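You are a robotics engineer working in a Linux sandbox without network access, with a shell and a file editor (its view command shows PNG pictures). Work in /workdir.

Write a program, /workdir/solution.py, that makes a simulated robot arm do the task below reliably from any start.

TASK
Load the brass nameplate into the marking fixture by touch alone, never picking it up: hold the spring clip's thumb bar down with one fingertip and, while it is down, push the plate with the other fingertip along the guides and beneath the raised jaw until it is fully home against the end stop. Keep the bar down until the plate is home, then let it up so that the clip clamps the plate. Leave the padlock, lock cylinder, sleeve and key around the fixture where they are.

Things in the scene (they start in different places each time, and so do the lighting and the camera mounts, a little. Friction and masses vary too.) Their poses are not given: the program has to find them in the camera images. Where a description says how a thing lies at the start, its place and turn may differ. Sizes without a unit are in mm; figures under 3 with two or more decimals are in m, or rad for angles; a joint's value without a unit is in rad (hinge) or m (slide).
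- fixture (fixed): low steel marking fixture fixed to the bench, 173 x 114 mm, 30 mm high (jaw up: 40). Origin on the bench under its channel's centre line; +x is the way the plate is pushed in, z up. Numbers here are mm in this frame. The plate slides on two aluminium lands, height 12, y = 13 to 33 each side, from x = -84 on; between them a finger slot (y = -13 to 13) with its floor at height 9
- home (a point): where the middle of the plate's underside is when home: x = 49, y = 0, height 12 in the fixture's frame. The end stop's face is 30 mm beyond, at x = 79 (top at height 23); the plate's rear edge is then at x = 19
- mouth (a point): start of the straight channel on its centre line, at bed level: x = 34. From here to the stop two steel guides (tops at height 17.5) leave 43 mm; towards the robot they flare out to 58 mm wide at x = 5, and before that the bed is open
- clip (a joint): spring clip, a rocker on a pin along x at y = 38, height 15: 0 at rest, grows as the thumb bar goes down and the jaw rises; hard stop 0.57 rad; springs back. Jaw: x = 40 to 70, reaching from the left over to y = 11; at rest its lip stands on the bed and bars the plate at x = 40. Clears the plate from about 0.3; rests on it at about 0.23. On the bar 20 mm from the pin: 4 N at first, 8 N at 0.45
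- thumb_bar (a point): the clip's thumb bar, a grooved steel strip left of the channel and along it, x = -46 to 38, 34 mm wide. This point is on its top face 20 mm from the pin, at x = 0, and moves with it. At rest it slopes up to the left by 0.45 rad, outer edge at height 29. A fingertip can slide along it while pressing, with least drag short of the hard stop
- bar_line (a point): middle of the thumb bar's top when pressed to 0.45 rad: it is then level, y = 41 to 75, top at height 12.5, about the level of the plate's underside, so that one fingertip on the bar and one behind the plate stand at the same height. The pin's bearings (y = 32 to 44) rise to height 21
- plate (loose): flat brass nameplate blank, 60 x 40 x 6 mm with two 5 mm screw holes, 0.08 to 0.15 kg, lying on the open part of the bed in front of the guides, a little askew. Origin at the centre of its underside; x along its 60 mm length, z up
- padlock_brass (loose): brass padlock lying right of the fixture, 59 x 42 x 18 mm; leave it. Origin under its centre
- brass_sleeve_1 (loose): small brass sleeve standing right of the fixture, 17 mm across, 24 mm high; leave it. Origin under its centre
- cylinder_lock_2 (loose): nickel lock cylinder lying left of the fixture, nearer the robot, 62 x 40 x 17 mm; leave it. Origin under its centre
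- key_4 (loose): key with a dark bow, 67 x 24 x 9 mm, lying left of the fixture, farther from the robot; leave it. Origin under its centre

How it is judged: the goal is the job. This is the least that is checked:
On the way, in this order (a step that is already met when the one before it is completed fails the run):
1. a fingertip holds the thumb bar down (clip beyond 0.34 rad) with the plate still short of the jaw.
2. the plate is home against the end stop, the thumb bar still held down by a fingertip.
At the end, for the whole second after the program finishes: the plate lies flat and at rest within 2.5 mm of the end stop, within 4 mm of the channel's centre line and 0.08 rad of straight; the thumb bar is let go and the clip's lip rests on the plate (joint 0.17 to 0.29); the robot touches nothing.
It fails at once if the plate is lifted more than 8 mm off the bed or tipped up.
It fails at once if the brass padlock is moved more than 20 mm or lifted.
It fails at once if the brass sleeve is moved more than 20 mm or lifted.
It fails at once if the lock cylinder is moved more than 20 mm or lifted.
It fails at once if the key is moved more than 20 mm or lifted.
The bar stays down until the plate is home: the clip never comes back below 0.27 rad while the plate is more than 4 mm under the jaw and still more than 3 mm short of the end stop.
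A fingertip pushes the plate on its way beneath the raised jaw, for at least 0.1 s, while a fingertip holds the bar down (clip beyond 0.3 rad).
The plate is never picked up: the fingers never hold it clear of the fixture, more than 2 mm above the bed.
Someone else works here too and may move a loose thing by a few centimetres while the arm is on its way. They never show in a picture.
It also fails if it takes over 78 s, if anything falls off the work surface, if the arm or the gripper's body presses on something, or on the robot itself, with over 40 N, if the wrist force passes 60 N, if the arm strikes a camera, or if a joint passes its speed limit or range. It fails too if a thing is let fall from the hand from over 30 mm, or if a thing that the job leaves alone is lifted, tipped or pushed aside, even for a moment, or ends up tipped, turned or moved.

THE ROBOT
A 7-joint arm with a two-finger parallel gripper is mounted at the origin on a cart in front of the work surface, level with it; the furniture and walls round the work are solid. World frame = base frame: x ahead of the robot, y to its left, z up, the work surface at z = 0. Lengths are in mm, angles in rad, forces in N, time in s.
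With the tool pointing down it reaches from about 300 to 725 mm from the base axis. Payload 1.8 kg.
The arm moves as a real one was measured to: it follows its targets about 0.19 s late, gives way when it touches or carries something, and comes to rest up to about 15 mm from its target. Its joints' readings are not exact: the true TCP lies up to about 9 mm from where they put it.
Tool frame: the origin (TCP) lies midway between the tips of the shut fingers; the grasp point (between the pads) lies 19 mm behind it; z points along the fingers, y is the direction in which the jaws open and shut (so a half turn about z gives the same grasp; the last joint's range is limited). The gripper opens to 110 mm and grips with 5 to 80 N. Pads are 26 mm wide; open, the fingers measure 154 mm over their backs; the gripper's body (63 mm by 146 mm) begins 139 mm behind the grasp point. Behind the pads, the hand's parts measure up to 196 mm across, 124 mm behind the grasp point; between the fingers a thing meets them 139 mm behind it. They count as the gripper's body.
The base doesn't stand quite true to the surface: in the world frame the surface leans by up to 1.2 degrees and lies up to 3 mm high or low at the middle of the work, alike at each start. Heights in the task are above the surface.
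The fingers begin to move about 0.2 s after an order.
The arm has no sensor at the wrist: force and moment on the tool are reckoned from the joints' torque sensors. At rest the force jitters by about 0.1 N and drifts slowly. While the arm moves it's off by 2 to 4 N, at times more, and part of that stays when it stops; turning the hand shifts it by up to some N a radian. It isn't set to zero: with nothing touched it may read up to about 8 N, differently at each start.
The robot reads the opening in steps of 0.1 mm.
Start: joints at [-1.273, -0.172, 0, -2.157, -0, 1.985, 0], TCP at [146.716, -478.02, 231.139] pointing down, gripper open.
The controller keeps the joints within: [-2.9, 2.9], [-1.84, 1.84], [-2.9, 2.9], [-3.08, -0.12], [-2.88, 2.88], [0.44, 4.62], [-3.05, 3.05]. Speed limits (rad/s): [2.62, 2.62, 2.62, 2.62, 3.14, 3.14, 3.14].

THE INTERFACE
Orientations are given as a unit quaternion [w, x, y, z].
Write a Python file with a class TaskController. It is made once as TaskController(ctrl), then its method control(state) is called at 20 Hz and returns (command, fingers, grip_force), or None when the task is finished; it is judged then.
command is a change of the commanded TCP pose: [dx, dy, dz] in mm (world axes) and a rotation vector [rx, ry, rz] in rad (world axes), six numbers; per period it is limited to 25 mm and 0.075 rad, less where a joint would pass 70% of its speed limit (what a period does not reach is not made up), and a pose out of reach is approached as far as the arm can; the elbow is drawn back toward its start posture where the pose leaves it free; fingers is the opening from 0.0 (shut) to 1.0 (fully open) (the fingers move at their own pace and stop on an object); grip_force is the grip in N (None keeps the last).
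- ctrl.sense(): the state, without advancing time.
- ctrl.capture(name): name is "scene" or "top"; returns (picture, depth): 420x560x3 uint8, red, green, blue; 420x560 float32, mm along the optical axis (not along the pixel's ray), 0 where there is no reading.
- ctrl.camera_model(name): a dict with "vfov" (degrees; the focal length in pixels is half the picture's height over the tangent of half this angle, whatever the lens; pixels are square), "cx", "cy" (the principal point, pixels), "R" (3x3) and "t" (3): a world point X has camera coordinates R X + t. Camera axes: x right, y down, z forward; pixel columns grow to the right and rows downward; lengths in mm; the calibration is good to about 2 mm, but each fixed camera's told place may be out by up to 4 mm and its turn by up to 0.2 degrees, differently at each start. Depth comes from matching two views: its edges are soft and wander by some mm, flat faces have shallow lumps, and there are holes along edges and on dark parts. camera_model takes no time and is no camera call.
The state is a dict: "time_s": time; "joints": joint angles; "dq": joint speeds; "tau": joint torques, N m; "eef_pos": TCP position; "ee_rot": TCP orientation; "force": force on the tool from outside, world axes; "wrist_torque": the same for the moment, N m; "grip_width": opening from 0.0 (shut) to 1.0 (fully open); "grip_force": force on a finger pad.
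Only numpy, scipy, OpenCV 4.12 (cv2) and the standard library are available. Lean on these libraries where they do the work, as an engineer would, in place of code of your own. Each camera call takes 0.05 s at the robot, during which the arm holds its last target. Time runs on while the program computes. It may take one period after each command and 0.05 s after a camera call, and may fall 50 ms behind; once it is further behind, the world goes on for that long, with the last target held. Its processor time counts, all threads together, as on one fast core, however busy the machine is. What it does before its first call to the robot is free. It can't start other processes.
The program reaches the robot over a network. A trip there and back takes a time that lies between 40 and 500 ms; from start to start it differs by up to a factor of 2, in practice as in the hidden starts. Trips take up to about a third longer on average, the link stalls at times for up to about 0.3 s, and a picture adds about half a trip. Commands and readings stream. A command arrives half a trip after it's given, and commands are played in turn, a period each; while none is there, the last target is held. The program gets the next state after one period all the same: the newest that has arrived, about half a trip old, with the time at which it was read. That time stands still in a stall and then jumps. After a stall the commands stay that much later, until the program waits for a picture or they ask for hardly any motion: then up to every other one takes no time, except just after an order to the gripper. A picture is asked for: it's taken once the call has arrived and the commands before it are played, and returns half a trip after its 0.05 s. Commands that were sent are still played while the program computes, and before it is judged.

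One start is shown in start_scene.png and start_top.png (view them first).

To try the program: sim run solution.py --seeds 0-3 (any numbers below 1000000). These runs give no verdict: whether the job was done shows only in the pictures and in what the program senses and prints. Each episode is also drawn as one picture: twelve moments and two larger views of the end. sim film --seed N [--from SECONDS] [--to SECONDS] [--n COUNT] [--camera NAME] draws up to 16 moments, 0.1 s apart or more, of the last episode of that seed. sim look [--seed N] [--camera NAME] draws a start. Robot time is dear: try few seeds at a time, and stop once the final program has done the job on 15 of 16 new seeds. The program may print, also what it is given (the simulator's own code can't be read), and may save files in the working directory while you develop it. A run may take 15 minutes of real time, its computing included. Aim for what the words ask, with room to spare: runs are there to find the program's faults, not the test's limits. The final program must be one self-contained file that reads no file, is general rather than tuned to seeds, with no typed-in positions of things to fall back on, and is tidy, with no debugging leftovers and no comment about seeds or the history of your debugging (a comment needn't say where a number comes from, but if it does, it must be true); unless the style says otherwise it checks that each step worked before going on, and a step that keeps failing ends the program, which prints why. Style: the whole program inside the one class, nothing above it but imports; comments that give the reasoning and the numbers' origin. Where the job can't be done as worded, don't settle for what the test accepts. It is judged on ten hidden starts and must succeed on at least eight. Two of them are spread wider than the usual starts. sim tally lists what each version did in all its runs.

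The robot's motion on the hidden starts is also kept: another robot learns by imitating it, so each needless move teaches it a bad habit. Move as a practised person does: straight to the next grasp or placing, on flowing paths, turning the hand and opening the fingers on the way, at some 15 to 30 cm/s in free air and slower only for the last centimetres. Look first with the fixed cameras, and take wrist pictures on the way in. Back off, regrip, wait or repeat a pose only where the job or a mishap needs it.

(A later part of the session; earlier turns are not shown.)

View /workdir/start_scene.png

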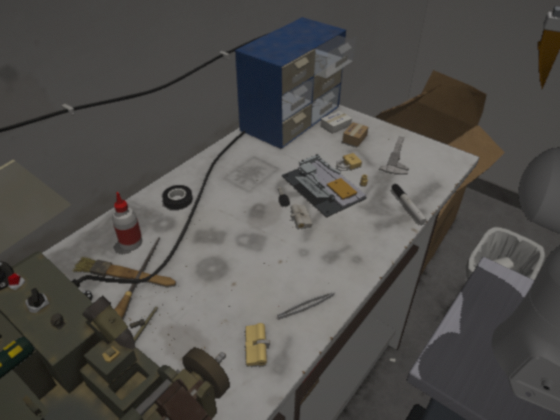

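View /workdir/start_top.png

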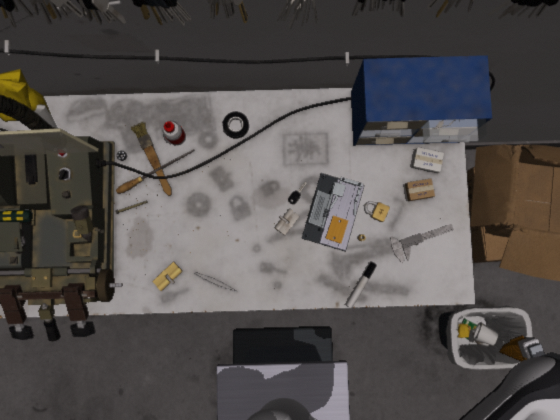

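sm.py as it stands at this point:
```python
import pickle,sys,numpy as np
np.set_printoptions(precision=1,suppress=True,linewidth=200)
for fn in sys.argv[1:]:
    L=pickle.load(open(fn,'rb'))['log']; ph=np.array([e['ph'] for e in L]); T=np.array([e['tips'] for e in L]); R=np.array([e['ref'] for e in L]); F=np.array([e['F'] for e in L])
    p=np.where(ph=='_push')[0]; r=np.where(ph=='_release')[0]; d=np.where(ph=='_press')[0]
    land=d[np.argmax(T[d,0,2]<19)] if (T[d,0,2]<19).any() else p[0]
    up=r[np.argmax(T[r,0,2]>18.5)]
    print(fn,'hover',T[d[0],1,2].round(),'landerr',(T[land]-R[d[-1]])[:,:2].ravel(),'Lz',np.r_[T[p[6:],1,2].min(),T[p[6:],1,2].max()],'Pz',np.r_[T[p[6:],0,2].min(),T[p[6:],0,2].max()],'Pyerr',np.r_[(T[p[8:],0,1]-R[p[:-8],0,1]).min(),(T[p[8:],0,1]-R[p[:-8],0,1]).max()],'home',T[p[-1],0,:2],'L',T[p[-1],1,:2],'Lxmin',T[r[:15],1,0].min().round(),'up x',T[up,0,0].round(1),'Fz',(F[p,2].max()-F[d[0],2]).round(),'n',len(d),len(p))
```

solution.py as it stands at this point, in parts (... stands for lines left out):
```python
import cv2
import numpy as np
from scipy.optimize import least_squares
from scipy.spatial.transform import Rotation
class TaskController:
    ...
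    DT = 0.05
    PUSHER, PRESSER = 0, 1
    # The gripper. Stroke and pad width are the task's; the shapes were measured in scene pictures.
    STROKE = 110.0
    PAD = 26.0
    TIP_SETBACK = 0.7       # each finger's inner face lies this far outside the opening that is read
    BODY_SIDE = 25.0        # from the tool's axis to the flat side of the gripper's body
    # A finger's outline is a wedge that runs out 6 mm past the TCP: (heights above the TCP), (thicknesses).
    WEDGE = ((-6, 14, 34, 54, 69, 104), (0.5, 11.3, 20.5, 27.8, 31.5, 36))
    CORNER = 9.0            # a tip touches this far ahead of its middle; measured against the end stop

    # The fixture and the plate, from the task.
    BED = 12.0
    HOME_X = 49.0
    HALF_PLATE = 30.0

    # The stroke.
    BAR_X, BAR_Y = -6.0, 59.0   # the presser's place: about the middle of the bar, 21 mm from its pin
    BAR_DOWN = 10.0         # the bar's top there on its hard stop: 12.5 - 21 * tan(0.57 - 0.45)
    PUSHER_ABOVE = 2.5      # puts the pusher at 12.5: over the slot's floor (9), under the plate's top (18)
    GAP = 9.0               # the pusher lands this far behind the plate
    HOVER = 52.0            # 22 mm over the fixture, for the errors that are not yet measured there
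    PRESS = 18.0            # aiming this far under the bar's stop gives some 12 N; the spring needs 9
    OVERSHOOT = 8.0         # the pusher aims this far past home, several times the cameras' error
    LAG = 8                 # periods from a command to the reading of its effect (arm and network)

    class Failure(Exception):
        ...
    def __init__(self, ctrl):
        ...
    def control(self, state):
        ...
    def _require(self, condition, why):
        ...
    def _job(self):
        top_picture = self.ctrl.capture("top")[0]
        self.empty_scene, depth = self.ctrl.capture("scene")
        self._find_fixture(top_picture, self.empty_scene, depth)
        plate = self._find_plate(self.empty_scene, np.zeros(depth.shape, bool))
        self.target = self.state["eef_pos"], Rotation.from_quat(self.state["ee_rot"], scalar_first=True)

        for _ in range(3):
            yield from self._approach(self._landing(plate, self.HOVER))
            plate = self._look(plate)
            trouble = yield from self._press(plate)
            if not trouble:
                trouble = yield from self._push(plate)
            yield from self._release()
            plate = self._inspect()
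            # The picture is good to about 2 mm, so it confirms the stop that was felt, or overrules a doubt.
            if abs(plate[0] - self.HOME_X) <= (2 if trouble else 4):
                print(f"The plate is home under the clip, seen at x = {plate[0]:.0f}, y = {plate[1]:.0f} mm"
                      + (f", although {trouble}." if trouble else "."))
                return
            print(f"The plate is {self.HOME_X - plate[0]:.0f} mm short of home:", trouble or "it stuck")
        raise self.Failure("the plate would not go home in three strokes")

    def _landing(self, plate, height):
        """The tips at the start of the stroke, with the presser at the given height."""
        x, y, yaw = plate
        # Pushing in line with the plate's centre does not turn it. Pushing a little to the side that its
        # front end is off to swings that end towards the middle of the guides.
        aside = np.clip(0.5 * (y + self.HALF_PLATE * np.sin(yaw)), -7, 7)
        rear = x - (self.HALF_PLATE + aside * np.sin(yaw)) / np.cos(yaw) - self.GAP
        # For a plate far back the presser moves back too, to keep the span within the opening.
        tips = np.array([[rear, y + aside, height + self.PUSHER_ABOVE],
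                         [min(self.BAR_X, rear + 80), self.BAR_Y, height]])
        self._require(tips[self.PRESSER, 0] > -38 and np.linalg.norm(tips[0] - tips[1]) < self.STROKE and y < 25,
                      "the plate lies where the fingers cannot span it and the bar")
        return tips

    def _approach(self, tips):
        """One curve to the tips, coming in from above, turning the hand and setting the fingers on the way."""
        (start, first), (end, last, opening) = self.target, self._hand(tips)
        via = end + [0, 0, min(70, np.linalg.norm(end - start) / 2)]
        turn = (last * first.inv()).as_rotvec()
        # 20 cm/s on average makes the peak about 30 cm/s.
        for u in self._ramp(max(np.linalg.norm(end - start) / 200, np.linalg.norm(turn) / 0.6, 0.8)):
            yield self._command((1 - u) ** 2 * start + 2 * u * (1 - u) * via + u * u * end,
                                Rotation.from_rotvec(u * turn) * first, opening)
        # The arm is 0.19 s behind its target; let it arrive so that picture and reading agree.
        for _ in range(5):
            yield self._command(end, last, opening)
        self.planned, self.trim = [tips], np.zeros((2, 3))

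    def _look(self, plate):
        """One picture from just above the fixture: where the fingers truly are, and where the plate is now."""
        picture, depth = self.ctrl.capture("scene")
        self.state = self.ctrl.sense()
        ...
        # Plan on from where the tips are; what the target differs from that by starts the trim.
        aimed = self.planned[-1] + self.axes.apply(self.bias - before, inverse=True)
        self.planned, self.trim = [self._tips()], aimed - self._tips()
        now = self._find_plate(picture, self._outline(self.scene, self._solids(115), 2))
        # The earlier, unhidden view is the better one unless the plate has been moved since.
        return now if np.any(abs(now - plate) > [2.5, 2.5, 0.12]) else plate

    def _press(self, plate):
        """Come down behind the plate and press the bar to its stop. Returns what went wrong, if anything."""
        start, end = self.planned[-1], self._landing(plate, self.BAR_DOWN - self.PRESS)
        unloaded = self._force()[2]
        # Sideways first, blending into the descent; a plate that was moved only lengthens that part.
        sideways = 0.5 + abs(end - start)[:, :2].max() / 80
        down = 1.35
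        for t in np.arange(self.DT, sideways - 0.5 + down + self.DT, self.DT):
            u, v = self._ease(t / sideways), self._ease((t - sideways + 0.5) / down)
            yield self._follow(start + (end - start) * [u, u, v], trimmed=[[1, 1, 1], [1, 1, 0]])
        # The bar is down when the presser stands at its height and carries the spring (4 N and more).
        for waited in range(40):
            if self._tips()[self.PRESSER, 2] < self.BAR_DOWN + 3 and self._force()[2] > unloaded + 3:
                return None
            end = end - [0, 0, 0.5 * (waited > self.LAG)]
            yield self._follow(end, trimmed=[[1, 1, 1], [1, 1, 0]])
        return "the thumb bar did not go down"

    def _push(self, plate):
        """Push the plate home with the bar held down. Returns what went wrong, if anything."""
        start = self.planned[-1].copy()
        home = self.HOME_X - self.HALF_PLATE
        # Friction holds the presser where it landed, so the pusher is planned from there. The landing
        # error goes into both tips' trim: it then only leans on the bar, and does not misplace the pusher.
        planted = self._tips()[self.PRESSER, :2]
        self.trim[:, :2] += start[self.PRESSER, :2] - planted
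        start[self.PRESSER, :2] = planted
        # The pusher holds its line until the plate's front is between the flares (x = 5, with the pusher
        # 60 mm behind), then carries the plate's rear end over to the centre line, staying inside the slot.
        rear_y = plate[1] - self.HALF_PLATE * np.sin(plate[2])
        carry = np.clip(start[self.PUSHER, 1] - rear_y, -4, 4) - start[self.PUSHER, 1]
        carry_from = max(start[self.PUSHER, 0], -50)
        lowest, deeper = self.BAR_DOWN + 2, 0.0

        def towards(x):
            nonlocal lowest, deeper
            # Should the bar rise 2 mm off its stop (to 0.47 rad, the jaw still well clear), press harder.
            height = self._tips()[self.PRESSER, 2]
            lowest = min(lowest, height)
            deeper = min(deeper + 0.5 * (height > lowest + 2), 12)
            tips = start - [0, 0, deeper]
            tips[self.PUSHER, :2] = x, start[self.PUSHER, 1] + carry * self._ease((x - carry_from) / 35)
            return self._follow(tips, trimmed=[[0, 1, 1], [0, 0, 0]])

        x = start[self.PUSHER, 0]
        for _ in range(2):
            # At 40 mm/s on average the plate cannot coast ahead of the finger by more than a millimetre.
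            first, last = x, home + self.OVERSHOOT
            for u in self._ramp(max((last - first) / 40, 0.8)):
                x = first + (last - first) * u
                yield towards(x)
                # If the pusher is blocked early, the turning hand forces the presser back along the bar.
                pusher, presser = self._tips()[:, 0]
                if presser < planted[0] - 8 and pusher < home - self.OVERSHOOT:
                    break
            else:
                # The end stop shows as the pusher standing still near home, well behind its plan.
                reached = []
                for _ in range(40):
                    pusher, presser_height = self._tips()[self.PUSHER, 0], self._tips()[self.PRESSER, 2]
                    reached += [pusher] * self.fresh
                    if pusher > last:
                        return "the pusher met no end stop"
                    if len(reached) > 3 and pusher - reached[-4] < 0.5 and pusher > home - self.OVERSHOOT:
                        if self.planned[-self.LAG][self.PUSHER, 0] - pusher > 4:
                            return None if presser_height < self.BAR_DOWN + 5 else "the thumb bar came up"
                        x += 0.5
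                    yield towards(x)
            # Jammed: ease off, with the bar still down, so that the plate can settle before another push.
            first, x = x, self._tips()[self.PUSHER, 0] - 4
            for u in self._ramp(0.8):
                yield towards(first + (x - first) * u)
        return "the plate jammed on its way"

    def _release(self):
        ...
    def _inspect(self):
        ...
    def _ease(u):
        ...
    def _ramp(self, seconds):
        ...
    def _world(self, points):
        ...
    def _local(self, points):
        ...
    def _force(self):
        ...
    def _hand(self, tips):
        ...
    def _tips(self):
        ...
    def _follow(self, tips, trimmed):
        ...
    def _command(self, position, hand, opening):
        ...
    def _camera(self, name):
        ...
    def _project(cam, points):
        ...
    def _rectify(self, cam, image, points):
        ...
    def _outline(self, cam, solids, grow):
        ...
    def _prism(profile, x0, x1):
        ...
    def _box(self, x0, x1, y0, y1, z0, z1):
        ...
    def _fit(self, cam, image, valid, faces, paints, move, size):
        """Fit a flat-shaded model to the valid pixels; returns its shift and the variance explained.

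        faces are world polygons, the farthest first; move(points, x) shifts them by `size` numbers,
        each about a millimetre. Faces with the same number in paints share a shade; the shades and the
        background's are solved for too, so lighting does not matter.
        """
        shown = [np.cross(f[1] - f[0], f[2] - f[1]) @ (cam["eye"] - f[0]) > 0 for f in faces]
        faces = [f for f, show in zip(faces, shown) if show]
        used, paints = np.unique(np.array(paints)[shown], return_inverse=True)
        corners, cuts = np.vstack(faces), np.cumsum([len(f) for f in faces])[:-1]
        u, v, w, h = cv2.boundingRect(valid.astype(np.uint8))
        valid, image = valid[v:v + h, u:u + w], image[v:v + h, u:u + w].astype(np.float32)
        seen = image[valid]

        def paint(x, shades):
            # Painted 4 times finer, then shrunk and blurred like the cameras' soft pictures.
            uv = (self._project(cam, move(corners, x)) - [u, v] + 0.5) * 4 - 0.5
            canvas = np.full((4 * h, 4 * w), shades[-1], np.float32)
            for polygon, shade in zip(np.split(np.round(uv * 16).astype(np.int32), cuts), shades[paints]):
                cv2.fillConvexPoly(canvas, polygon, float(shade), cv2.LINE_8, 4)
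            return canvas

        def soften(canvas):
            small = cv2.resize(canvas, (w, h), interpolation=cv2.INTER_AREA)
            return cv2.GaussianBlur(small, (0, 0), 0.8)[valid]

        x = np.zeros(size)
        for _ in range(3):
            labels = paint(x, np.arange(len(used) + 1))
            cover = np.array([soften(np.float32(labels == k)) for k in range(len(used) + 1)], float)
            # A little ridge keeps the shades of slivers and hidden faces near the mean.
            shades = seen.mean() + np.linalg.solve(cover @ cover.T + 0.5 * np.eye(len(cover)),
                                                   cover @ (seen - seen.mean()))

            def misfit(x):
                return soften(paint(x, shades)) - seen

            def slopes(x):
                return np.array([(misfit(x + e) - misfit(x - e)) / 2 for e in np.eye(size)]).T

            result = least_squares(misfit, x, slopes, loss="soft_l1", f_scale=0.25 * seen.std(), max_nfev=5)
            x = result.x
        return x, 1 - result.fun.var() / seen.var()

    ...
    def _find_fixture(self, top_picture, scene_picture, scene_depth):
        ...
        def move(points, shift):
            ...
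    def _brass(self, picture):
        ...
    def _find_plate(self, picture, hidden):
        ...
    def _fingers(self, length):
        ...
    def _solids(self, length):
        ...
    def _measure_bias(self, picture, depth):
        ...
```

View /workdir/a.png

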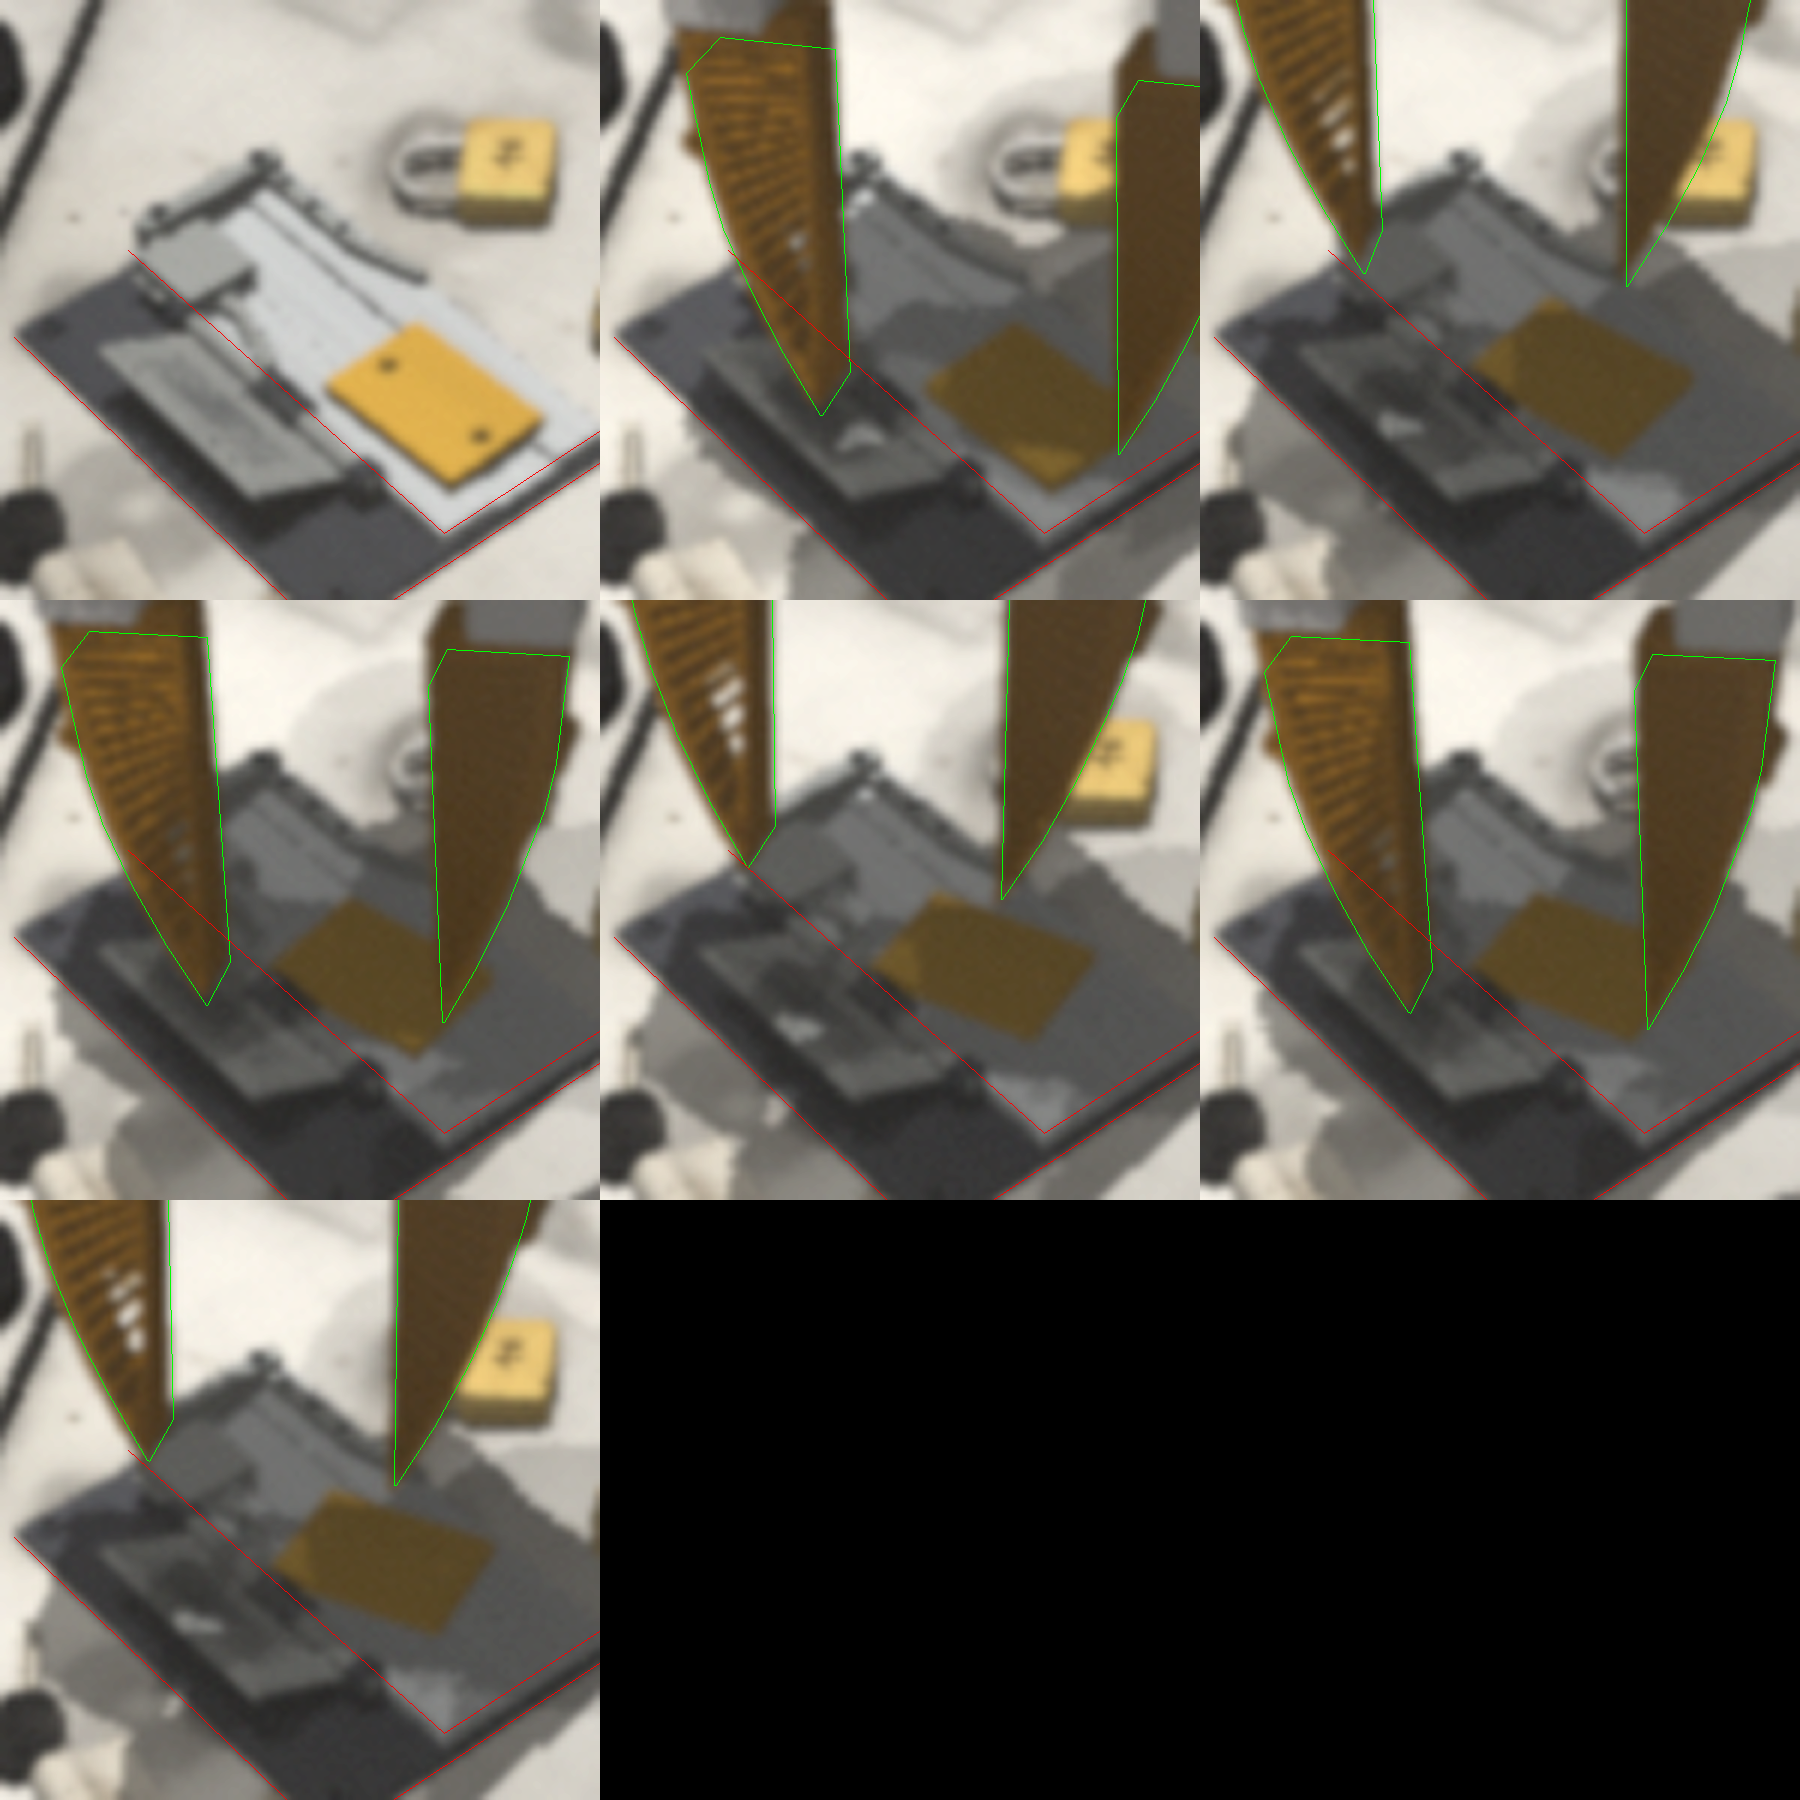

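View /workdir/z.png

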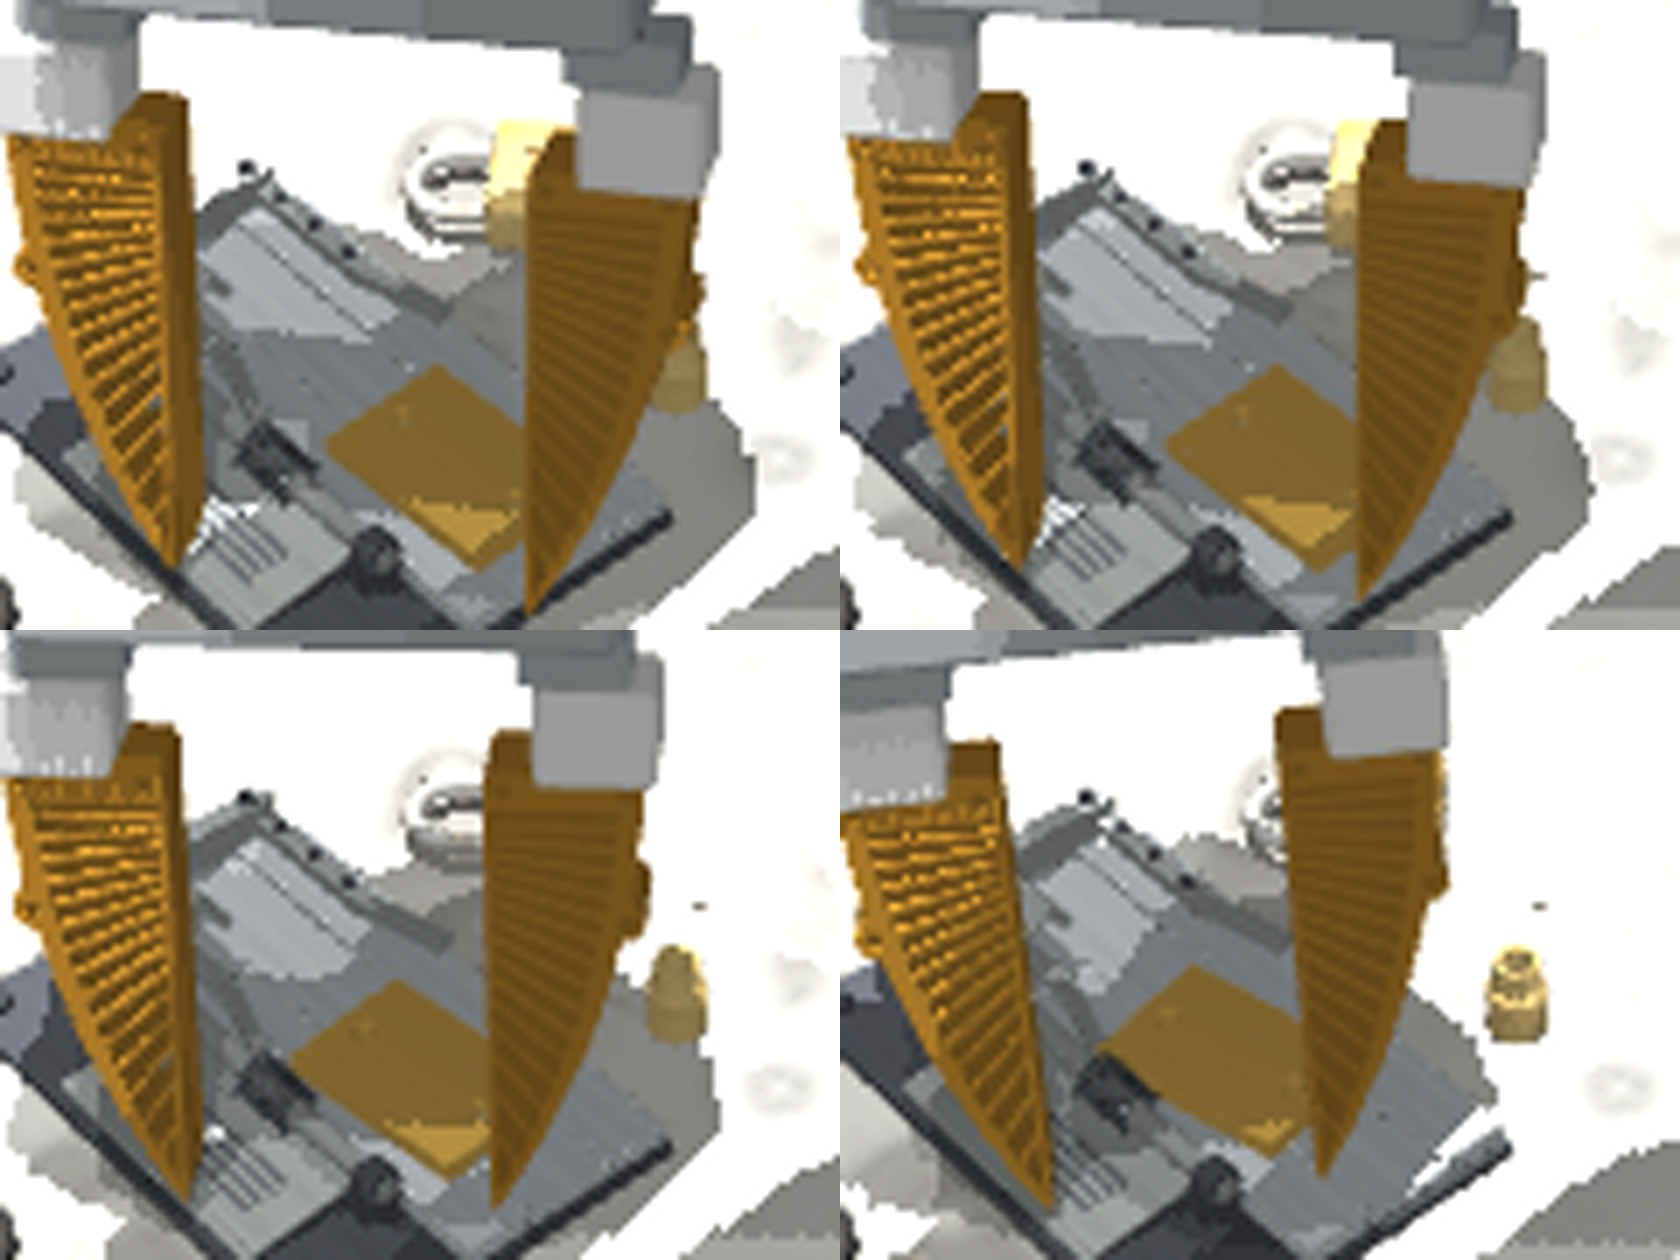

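```bash
cd /workdir; cat > trk.py <<'E'
import pickle,sys,numpy as np,cv2,dev,subprocess
from scipy.spatial.transform import Rotation as Ro
from scipy.optimize import least_squares
class C:
    def __init__(s,t,sc): s.m=dict(top=t,scene=sc)
    def camera_model(s,n): return s.m[n]
def frames(seed,a,b):
    f=subprocess.run(f'sim film --seed {seed} --from {a:.2f} --to {b:.2f} --n 4 --camera scene',shell=True,capture_output=True,text=True).stdout.split()[1]
    im=cv2.imread(f)[...,::-1]; return [cv2.resize(im[y:y+450,x:x+600],(560,420),interpolation=cv2.INTER_AREA) for y in(0,450) for x in(0,600)]
for arg in sys.argv[1:]:
    seed,fn=arg.split(':'); d=pickle.load(open('data/r%s.pkl'%fn,'rb')); c=dev._Base(C(d['top'],d['scene'])); c.origin=d['origin']; c.axes=Ro.from_quat(d['axes']); c.bias=d['bias']
    L=d['log']; t=np.array([e['st']['time_s'] for e in L]); P=np.array([e['tips'] for e in L]); p=np.where([e['ph']=='_push' for e in L])[0]
    cap=d['pics'][1][1][0]; f0=frames(seed,0,.6)[0]
    u,v=c._project(c.scene,c.origin).astype(int); M=np.zeros((420,560),np.uint8); M[v-40:v+40,u-50:u+50]=1
    g=lambda a:a.mean(2).astype(np.float32)
    sh=cv2.phaseCorrelate(g(cap)[v-64:v+64,u-64:u+64],g(f0)[v-64:v+64,u-64:u+64],cv2.createHanningWindow((128,128),cv2.CV_32F))[0]
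    W=np.float32([[1,0,sh[0]],[0,1,sh[1]]]); W=cv2.findTransformECC(g(cap),g(f0),W,cv2.MOTION_TRANSLATION,(3,50,1e-5),M,3)[1]
    al=lambda f:cv2.warpAffine(f,W,(560,420),flags=cv2.INTER_LINEAR|cv2.WARP_INVERSE_MAP)
    w=np.median(f0[v+30:v+60,u-30:u+30],axis=(0,1)); c.blue_gain=w[0]/w[2]
    def fine(im,hid):
        q=c._find_plate(im,hid); B=c._brass(im)
        R=Ro.from_euler('z',q[2]); faces=[c._world(R.apply(f)+[q[0],q[1],0]) for f in c._box(-30,30,-20,20,12,18)]; o=c._world([q[0],q[1],0])
        x,_=c._fit(c.scene,B*100,c._outline(c.scene,[np.vstack(faces)],3)&~hid,faces,[0]*6,lambda p,x:Ro.from_rotvec([0,0,x[2]/40]).apply(p-o)+o+c.axes.apply([x[0],x[1],0]),3)
        return q+x*[1,1,1/40]
    q0=fine(al(f0),np.zeros((420,560),bool)); print('seed',seed,'start',q0.round(2))
    ta=t[p[np.argmax(P[p,0,0]>q0[0]-27)]]; ta=round(ta,1)
    for k,f in enumerate(frames(seed,ta,ta+.6)):
        i=np.argmin(abs(t-(ta+.2*k))); c.state=L[i]['st']; q=fine(al(f),c._outline(c.scene,c._solids(115),2))
        print('   P',P[i,0,:2].round(1),'plate',q.round(2),'rear y %.1f front y %.1f'%(q[1]-30*np.sin(q[2]),q[1]+30*np.sin(q[2])))
E
python3 trk.py 1:34159 3:69497 4:58811 5:71981 6:74957 7:42568 8:61306 9:69904
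```

```text
seed 1 start [-40.13   1.16   0.01]
   P [-66.8  -1.2] plate [-33.51   1.62  -0.02] rear y 2.1 front y 1.2
   P [-55.1  -1.6] plate [-21.12   2.41   0.03] rear y 1.5 front y 3.3
   P [-45.9  -1.9] plate [-10.28   3.39   0.06] rear y 1.6 front y 5.2
   P [-31.5  -2.2] plate [2.08 5.71 0.15] rear y 1.4 front y 10.0
seed 3 start [-43.82   1.7   -0.06]
   P [-69.5  -2.4] plate [-39.16   2.64  -0.06] rear y 4.3 front y 1.0
   P [-61.4  -2. ] plate [-29.94   4.09  -0.  ] rear y 4.1 front y 4.0
   P [-50.5  -2.3] plate [-19.05   7.52   0.09] rear y 4.8 front y 10.3
   P [-36.3  -2.7] plate [-6.15  5.91  0.05] rear y 4.4 front y 7.4
seed 4 start [-37.01   0.63  -0.05]
   P [-63.7  -3.8] plate [-32.66   1.36  -0.03] rear y 2.3 front y 0.4
   P [-53.4  -3.7] plate [-23.01   3.21   0.03] rear y 2.2 front y 4.2
   P [-41.3  -3.7] plate [-13.01   5.52   0.08] rear y 3.1 front y 7.9
   P [-29.8  -3.7] plate [-0.08  3.51 -0.  ] rear y 3.6 front y 3.4
seed 5 start [-43.     1.    -0.07]
   P [-67.6  -1.7] plate [-37.42   1.62  -0.08] rear y 3.9 front y -0.6
   P [-57.6  -1.6] plate [-27.65   2.6   -0.03] rear y 3.4 front y 1.8
   P [-45.4  -2.3] plate [-16.77   4.37   0.03] rear y 3.4 front y 5.4
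   P [-32.7  -3. ] plate [-4.35  4.45  0.03] rear y 3.5 front y 5.4
seed 6 start [-32.81   3.4   -0.03]
   P [-58.7   0.6] plate [-28.64   3.97   0.01] rear y 3.6 front y 4.3
   P [-47.9   0.6] plate [-19.01   5.99   0.07] rear y 4.0 front y 8.0
   P [-36.7  -0.3] plate [-7.68  5.62  0.08] rear y 3.1 front y 8.2
   P [-25.4  -1.4] plate [ 5.79  4.23 -0.  ] rear y 4.3 front y 4.2
seed 7 start [-40.94   3.89   0.03]
   P [-64.5   3.9] plate [-35.94   4.68   0.09] rear y 2.0 front y 7.4
   P [-54.3   4.1] plate [-26.03   7.53   0.15] rear y 3.1 front y 12.0
   P [-47.    2.7] plate [-20.87   7.74   0.22] rear y 1.1 front y 14.4
   P [-44.2  -1.7] plate [-18.64   5.55   0.31] rear y -3.5 front y 14.6
seed 8 start [-34.6    0.94  -0.02]
   P [-59.8  -3.4] plate [-28.51   1.97  -0.  ] rear y 2.0 front y 1.9
   P [-50.   -3.4] plate [-18.19   3.6    0.06] rear y 1.8 front y 5.4
   P [-37.6  -3.1] plate [-4.34  5.3   0.11] rear y 2.1 front y 8.5
   P [-24.9  -2.6] plate [8.53 4.31 0.04] rear y 3.2 front y 5.4
seed 9 start [-36.21   5.61   0.08]
   P [-61.    4.4] plate [-29.82   6.17   0.1 ] rear y 3.1 front y 9.2
   P [-51.    4.5] plate [-15.96   7.88   0.15] rear y 3.5 front y 12.2
   P [-36.6   4.3] plate [-5.09  6.55  0.1 ] rear y 3.6 front y 9.5
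   P [-25.4   4.1] plate [8.15 5.79 0.05] rear y 4.1 front y 7.4
```

```bash
cd /workdir; python3 - <<'E'
s=open('solution.py').read()
def between(a,b,new):
    global s
    i=s.index(a); j=s.index(b,i); s=s[:i]+new+s[j:]
def rep(a,b):
    global s
    assert a in s,a
    s=s.replace(a,b)
between("    CORNER = 9.0","\n    # The fixture and","""    # Under load a tip acts as if its front corner lay this far ahead of its middle (felt at the end stop).
    CORNER = 9.0
    # The turned, leaning finger meets the plate this far right of that corner (seen from how plates turn).
    CONTACT_RIGHT = 6.0
""")
between("    PUSHER_ABOVE","    HOVER =","""    # The pusher's height over the presser: 4.5 at first, to pass over the land's rear end (12), and 3 at
    # the end, to bear well below the plate's top (18). The slot's floor is at 9.
    PUSHER_ABOVE = (4.5, 3.0)
    GAP = 12.0              # the pusher's corner lands this far behind the plate
""")
rep("""        for _ in range(3):
            yield from self._approach(self._landing(plate, self.HOVER))
            plate = self._look(plate)
""","""        for _ in range(5):
            yield from self._approach(self._landing(plate, self.HOVER))
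            plate = self._look(plate)
            if self._misses_guides(plate):
                print("The plate would catch on a guide's end; straightening it first.")
                plate = yield from self._straighten(plate)
                continue
""")
rep("in three strokes","in five tries")
rep("[[rear, y + aside, height + self.PUSHER_ABOVE],","[[rear, y + aside + self.CONTACT_RIGHT, height + self.PUSHER_ABOVE[0]],")
rep("""    def _approach(""",'''    def _misses_guides(self, plate):
        """Whether the plate's front end is farther off the centre line than pushing can put right."""
        x, y, yaw = plate
        # The flares begin at x = 5 and leave 9 mm each side. Pushing off centre gains 0.2 mm per mm.
        run = 5 - (x + self.HALF_PLATE * np.cos(yaw) - 20 * abs(np.sin(yaw)))
        return run > -5 and abs(y + self.HALF_PLATE * np.sin(yaw)) > 8 + 0.2 * max(run, 0)

    def _approach(''')
between("    def _press(","        # The bar is down when",'''    def _descend(self, end):
        """From the hover down to the tips: sideways first, blending into the descent."""
        start = self.planned[-1]
        sideways, down = 0.5 + abs(end - start)[:, :2].max() / 80, 1.35
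        for t in np.arange(self.DT, sideways - 0.5 + down + self.DT, self.DT):
            u, v = self._ease(t / sideways), self._ease((t - sideways + 0.5) / down)
            yield self._follow(start + (end - start) * [u, u, v], trimmed=1)

    def _straighten(self, plate):
        """Slide the plate back onto the open bed's centre line, both fingertips on top of it.

        The fingers grip the brass better than the brass grips the bed. Returns the pose aimed for.
        """
        def on_top(pose, height):
            x, y, yaw = pose
            return np.array([[x + d * np.cos(yaw), y + d * np.sin(yaw), height] for d in (-14, 14)])

        goal = np.array([-40.0, 0.0, 0.0])
        pressed = self.BED + 6 - 12     # 12 mm under the plate's top gives some 7 N
        yield from self._approach(on_top(plate, self.HOVER))
        yield from self._descend(on_top(plate, pressed))
        for _ in range(self.LAG):
            yield self._follow(self.planned[-1], trimmed=0)
        missed = (self._tips() - self.planned[-1]) * [1, 1, 0]
        self.trim -= missed
        for u in np.r_[self._ramp(1.5), np.ones(2 * self.LAG)]:
            yield self._follow(on_top(plate + (goal - plate) * u, pressed) + missed, trimmed=1)
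        start = self.planned[-1]
        for u in self._ramp(0.8):
            yield self._follow(start + [0, 0, (self.HOVER - pressed) * u], trimmed=0)
        return goal

    def _press(self, plate):
        """Come down behind the plate and press the bar to its stop. Returns what went wrong, if anything."""
        end = self._landing(plate, self.BAR_DOWN - self.PRESS)
        unloaded = self._force()[2]
        yield from self._descend(end)
''')
rep("trimmed=[[1, 1, 1], [1, 1, 0]]","trimmed=1")
rep("""        carry = np.clip(start[self.PUSHER, 1] - rear_y, -4, 4) - start[self.PUSHER, 1]
""","""        contact_y = start[self.PUSHER, 1] - self.CONTACT_RIGHT
        carry = [np.clip(contact_y - rear_y, -4, 2) - contact_y, self.PUSHER_ABOVE[1] - self.PUSHER_ABOVE[0]]
""")
rep("""            tips[self.PUSHER, :2] = x, start[self.PUSHER, 1] + carry * self._ease((x - carry_from) / 35)
""","""            tips[self.PUSHER, 0] = x
            tips[self.PUSHER, 1:] += np.multiply(carry, self._ease((x - carry_from) / 35))
""")
rep("presser < planted[0] - 8 and","presser < planted[0] - 5 and")
between("            # Jammed: ease off","        return \"the plate jammed on","""            # Jammed: ease off. A plate that is under the jaw (x = 40) gets another push with the bar
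            # still down; one that is short of it needs a look first.
            blocked = self._tips()[self.PUSHER, 0]
            first, x = x, blocked - 4
            for u in self._ramp(0.6):
                yield towards(first + (x - first) * u)
            if blocked + 2 * self.HALF_PLATE < 36:
                break
""")
open('solution.py','w').write(s)
E
cat solution.py wrap.txt > dev.py; sim run dev.py --seeds 7,3,9,10 | tee o.txt | grep -v drawn; python3 sm.py $(grep -o 'data/r.*pkl' o.txt); python3 trk.py $(paste -d: <(grep -oP '^seed \K\d+(?=:)' o.txt) <(grep -oP 'data/r\K\d+' o.txt))
```

```text
seed 7: ran (13.36 s, 0.28 s of it while the program computed)
  peaks (forces smoothed over 0.04 s; joint_speed as a share of its limit): {'wrist_N': 17.19, 'joint_speed': 0.24}
  printed:
    0.00 plate [-41.   3.   0.]
    5.13 bias [-3.22  0.04 -4.48] fixture [529.77 108.37  -3.56] -0.19
    5.13 plate [-43.     2.     0.07]
    11.93 plate [49.    0.   -0.03]
    The plate is home under the clip, seen at x = 49, y = 0 mm.
    data/r42568.pkl
seed 3: ran (11.74 s, 0.27 s of it while the program computed)
  peaks (forces smoothed over 0.04 s; joint_speed as a share of its limit): {'wrist_N': 20.56, 'joint_speed': 0.23}
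  printed:
    0.00 plate [-45.    -1.    -0.07]
    3.98 bias [ 1.    0.96 -0.01] fixture [506.28 -66.74  -1.87] 0.06
    3.98 plate [-45.     0.    -0.07]
    10.38 plate [48.    1.   -0.03]
    The plate is home under the clip, seen at x = 48, y = 1 mm.
    data/r69497.pkl
seed 9: ran (12.33 s, 0.28 s of it while the program computed)
  peaks (forces smoothed over 0.04 s; joint_speed as a share of its limit): {'wrist_N': 20.61, 'joint_speed': 0.27}
  printed:
    0.00 plate [-36.     3.     0.07]
    4.53 bias [-3.66  4.17  0.43] fixture [544.51 -47.09  -1.89] 0.2
    4.53 plate [-37.     4.     0.07]
    10.93 plate [49.    1.   -0.03]
    The plate is home under the clip, seen at x = 49, y = 1 mm.
    data/r69904.pkl
seed 10: ran (12.4 s, 0.26 s of it while the program computed)
  peaks (forces smoothed over 0.04 s; joint_speed as a share of its limit): {'wrist_N': 17.63, 'joint_speed': 0.22}
  printed:
    0.00 plate [-39.  -4.   0.]
    4.17 bias [-1.66  3.7  -0.54] fixture [ 504.73 -108.65   -1.33] -0.26
    4.17 plate [-40.    -4.     0.07]
    11.02 plate [50.   -1.   -0.03]
    The plate is home under the clip, seen at x = 50, y = -1 mm.
    data/r68356.pkl
4 run
seed 7 start [-40.94   3.89   0.03]
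   P [-69.8   9.2] plate [-39.4    3.3    0.07] rear y 1.2 front y 5.4
   P [-60.6   9.5] plate [-30.14   3.63   0.05] rear y 2.0 front y 5.2
   P [-46.4   9.6] plate [-18.99   3.59   0.03] rear y 2.7 front y 4.5
   P [-37.    9.1] plate [-6.86  3.52  0.01] rear y 3.1 front y 3.9
seed 3 start [-43.82   1.7   -0.06]
   P [-69.8   2.4] plate [-37.63   1.73  -0.06] rear y 3.6 front y -0.2
   P [-56.9   2.6] plate [-27.65   1.56  -0.09] rear y 4.2 front y -1.1
   P [-47.1   2.9] plate [-17.    1.   -0.1] rear y 4.1 front y -2.1
   P [-35.7   2.8] plate [-5.01  1.8  -0.09] rear y 4.5 front y -0.9
seed 9 start [-36.21   5.61   0.08]
   P [-63.9  10. ] plate [-33.17   5.14   0.08] rear y 2.7 front y 7.6
   P [-53.9  10.2] plate [-24.04   4.77   0.05] rear y 3.3 front y 6.2
   P [-42.8  10.1] plate [-13.36   3.48  -0.  ] rear y 3.5 front y 3.4
   P [-28.9   9. ] plate [ 1.43  2.31 -0.02] rear y 3.0 front y 1.6
seed 10 start [-38.88  -1.89   0.05]
   P [-61.9  -0.2] plate [-34.2   -3.03   0.06] rear y -4.8 front y -1.3
   P [-52.1   0.2] plate [-24.06  -5.43  -0.06] rear y -3.5 front y -7.3
   P [-39.4   1.2] plate [-12.24  -3.53  -0.04] rear y -2.5 front y -4.6
   P [-27.1   3.2] plate [ 0.23 -0.7  -0.02] rear y -0.1 front y -1.3
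Traceback (most recent call last):
  File "/workdir/sm.py", line 8, in <module>
    print(fn,'hover',T[d[0],1,2].round(),'landerr',(T[land]-R[d[-1]])[:,:2].ravel(),'Lz',np.r_[T[p[6:],1,2].min(),T[p[6:],1,2].max()],'Pz',np.r_[T[p[6:],0,2].min(),T[p[6:],0,2].max()],'Pyerr',np.r_[(T[p[8:],0,1]-R[p[:-8],0,1]).min(),(T[p[8:],0,1]-R[p[:-8],0,1]).max()],'home',T[p[-1],0,:2],'L',T[p[-1],1,:2],'Lxmin',T[r[:15],1,0].min().round(),'up x',T[up,0,0].round(1),'Fz',(F[p,2].max()-F[d[0],2]).round(),'n',len(d),len(p))
                       ~^^^
IndexError: index 0 is out of bounds for axis 0 with size 0
```

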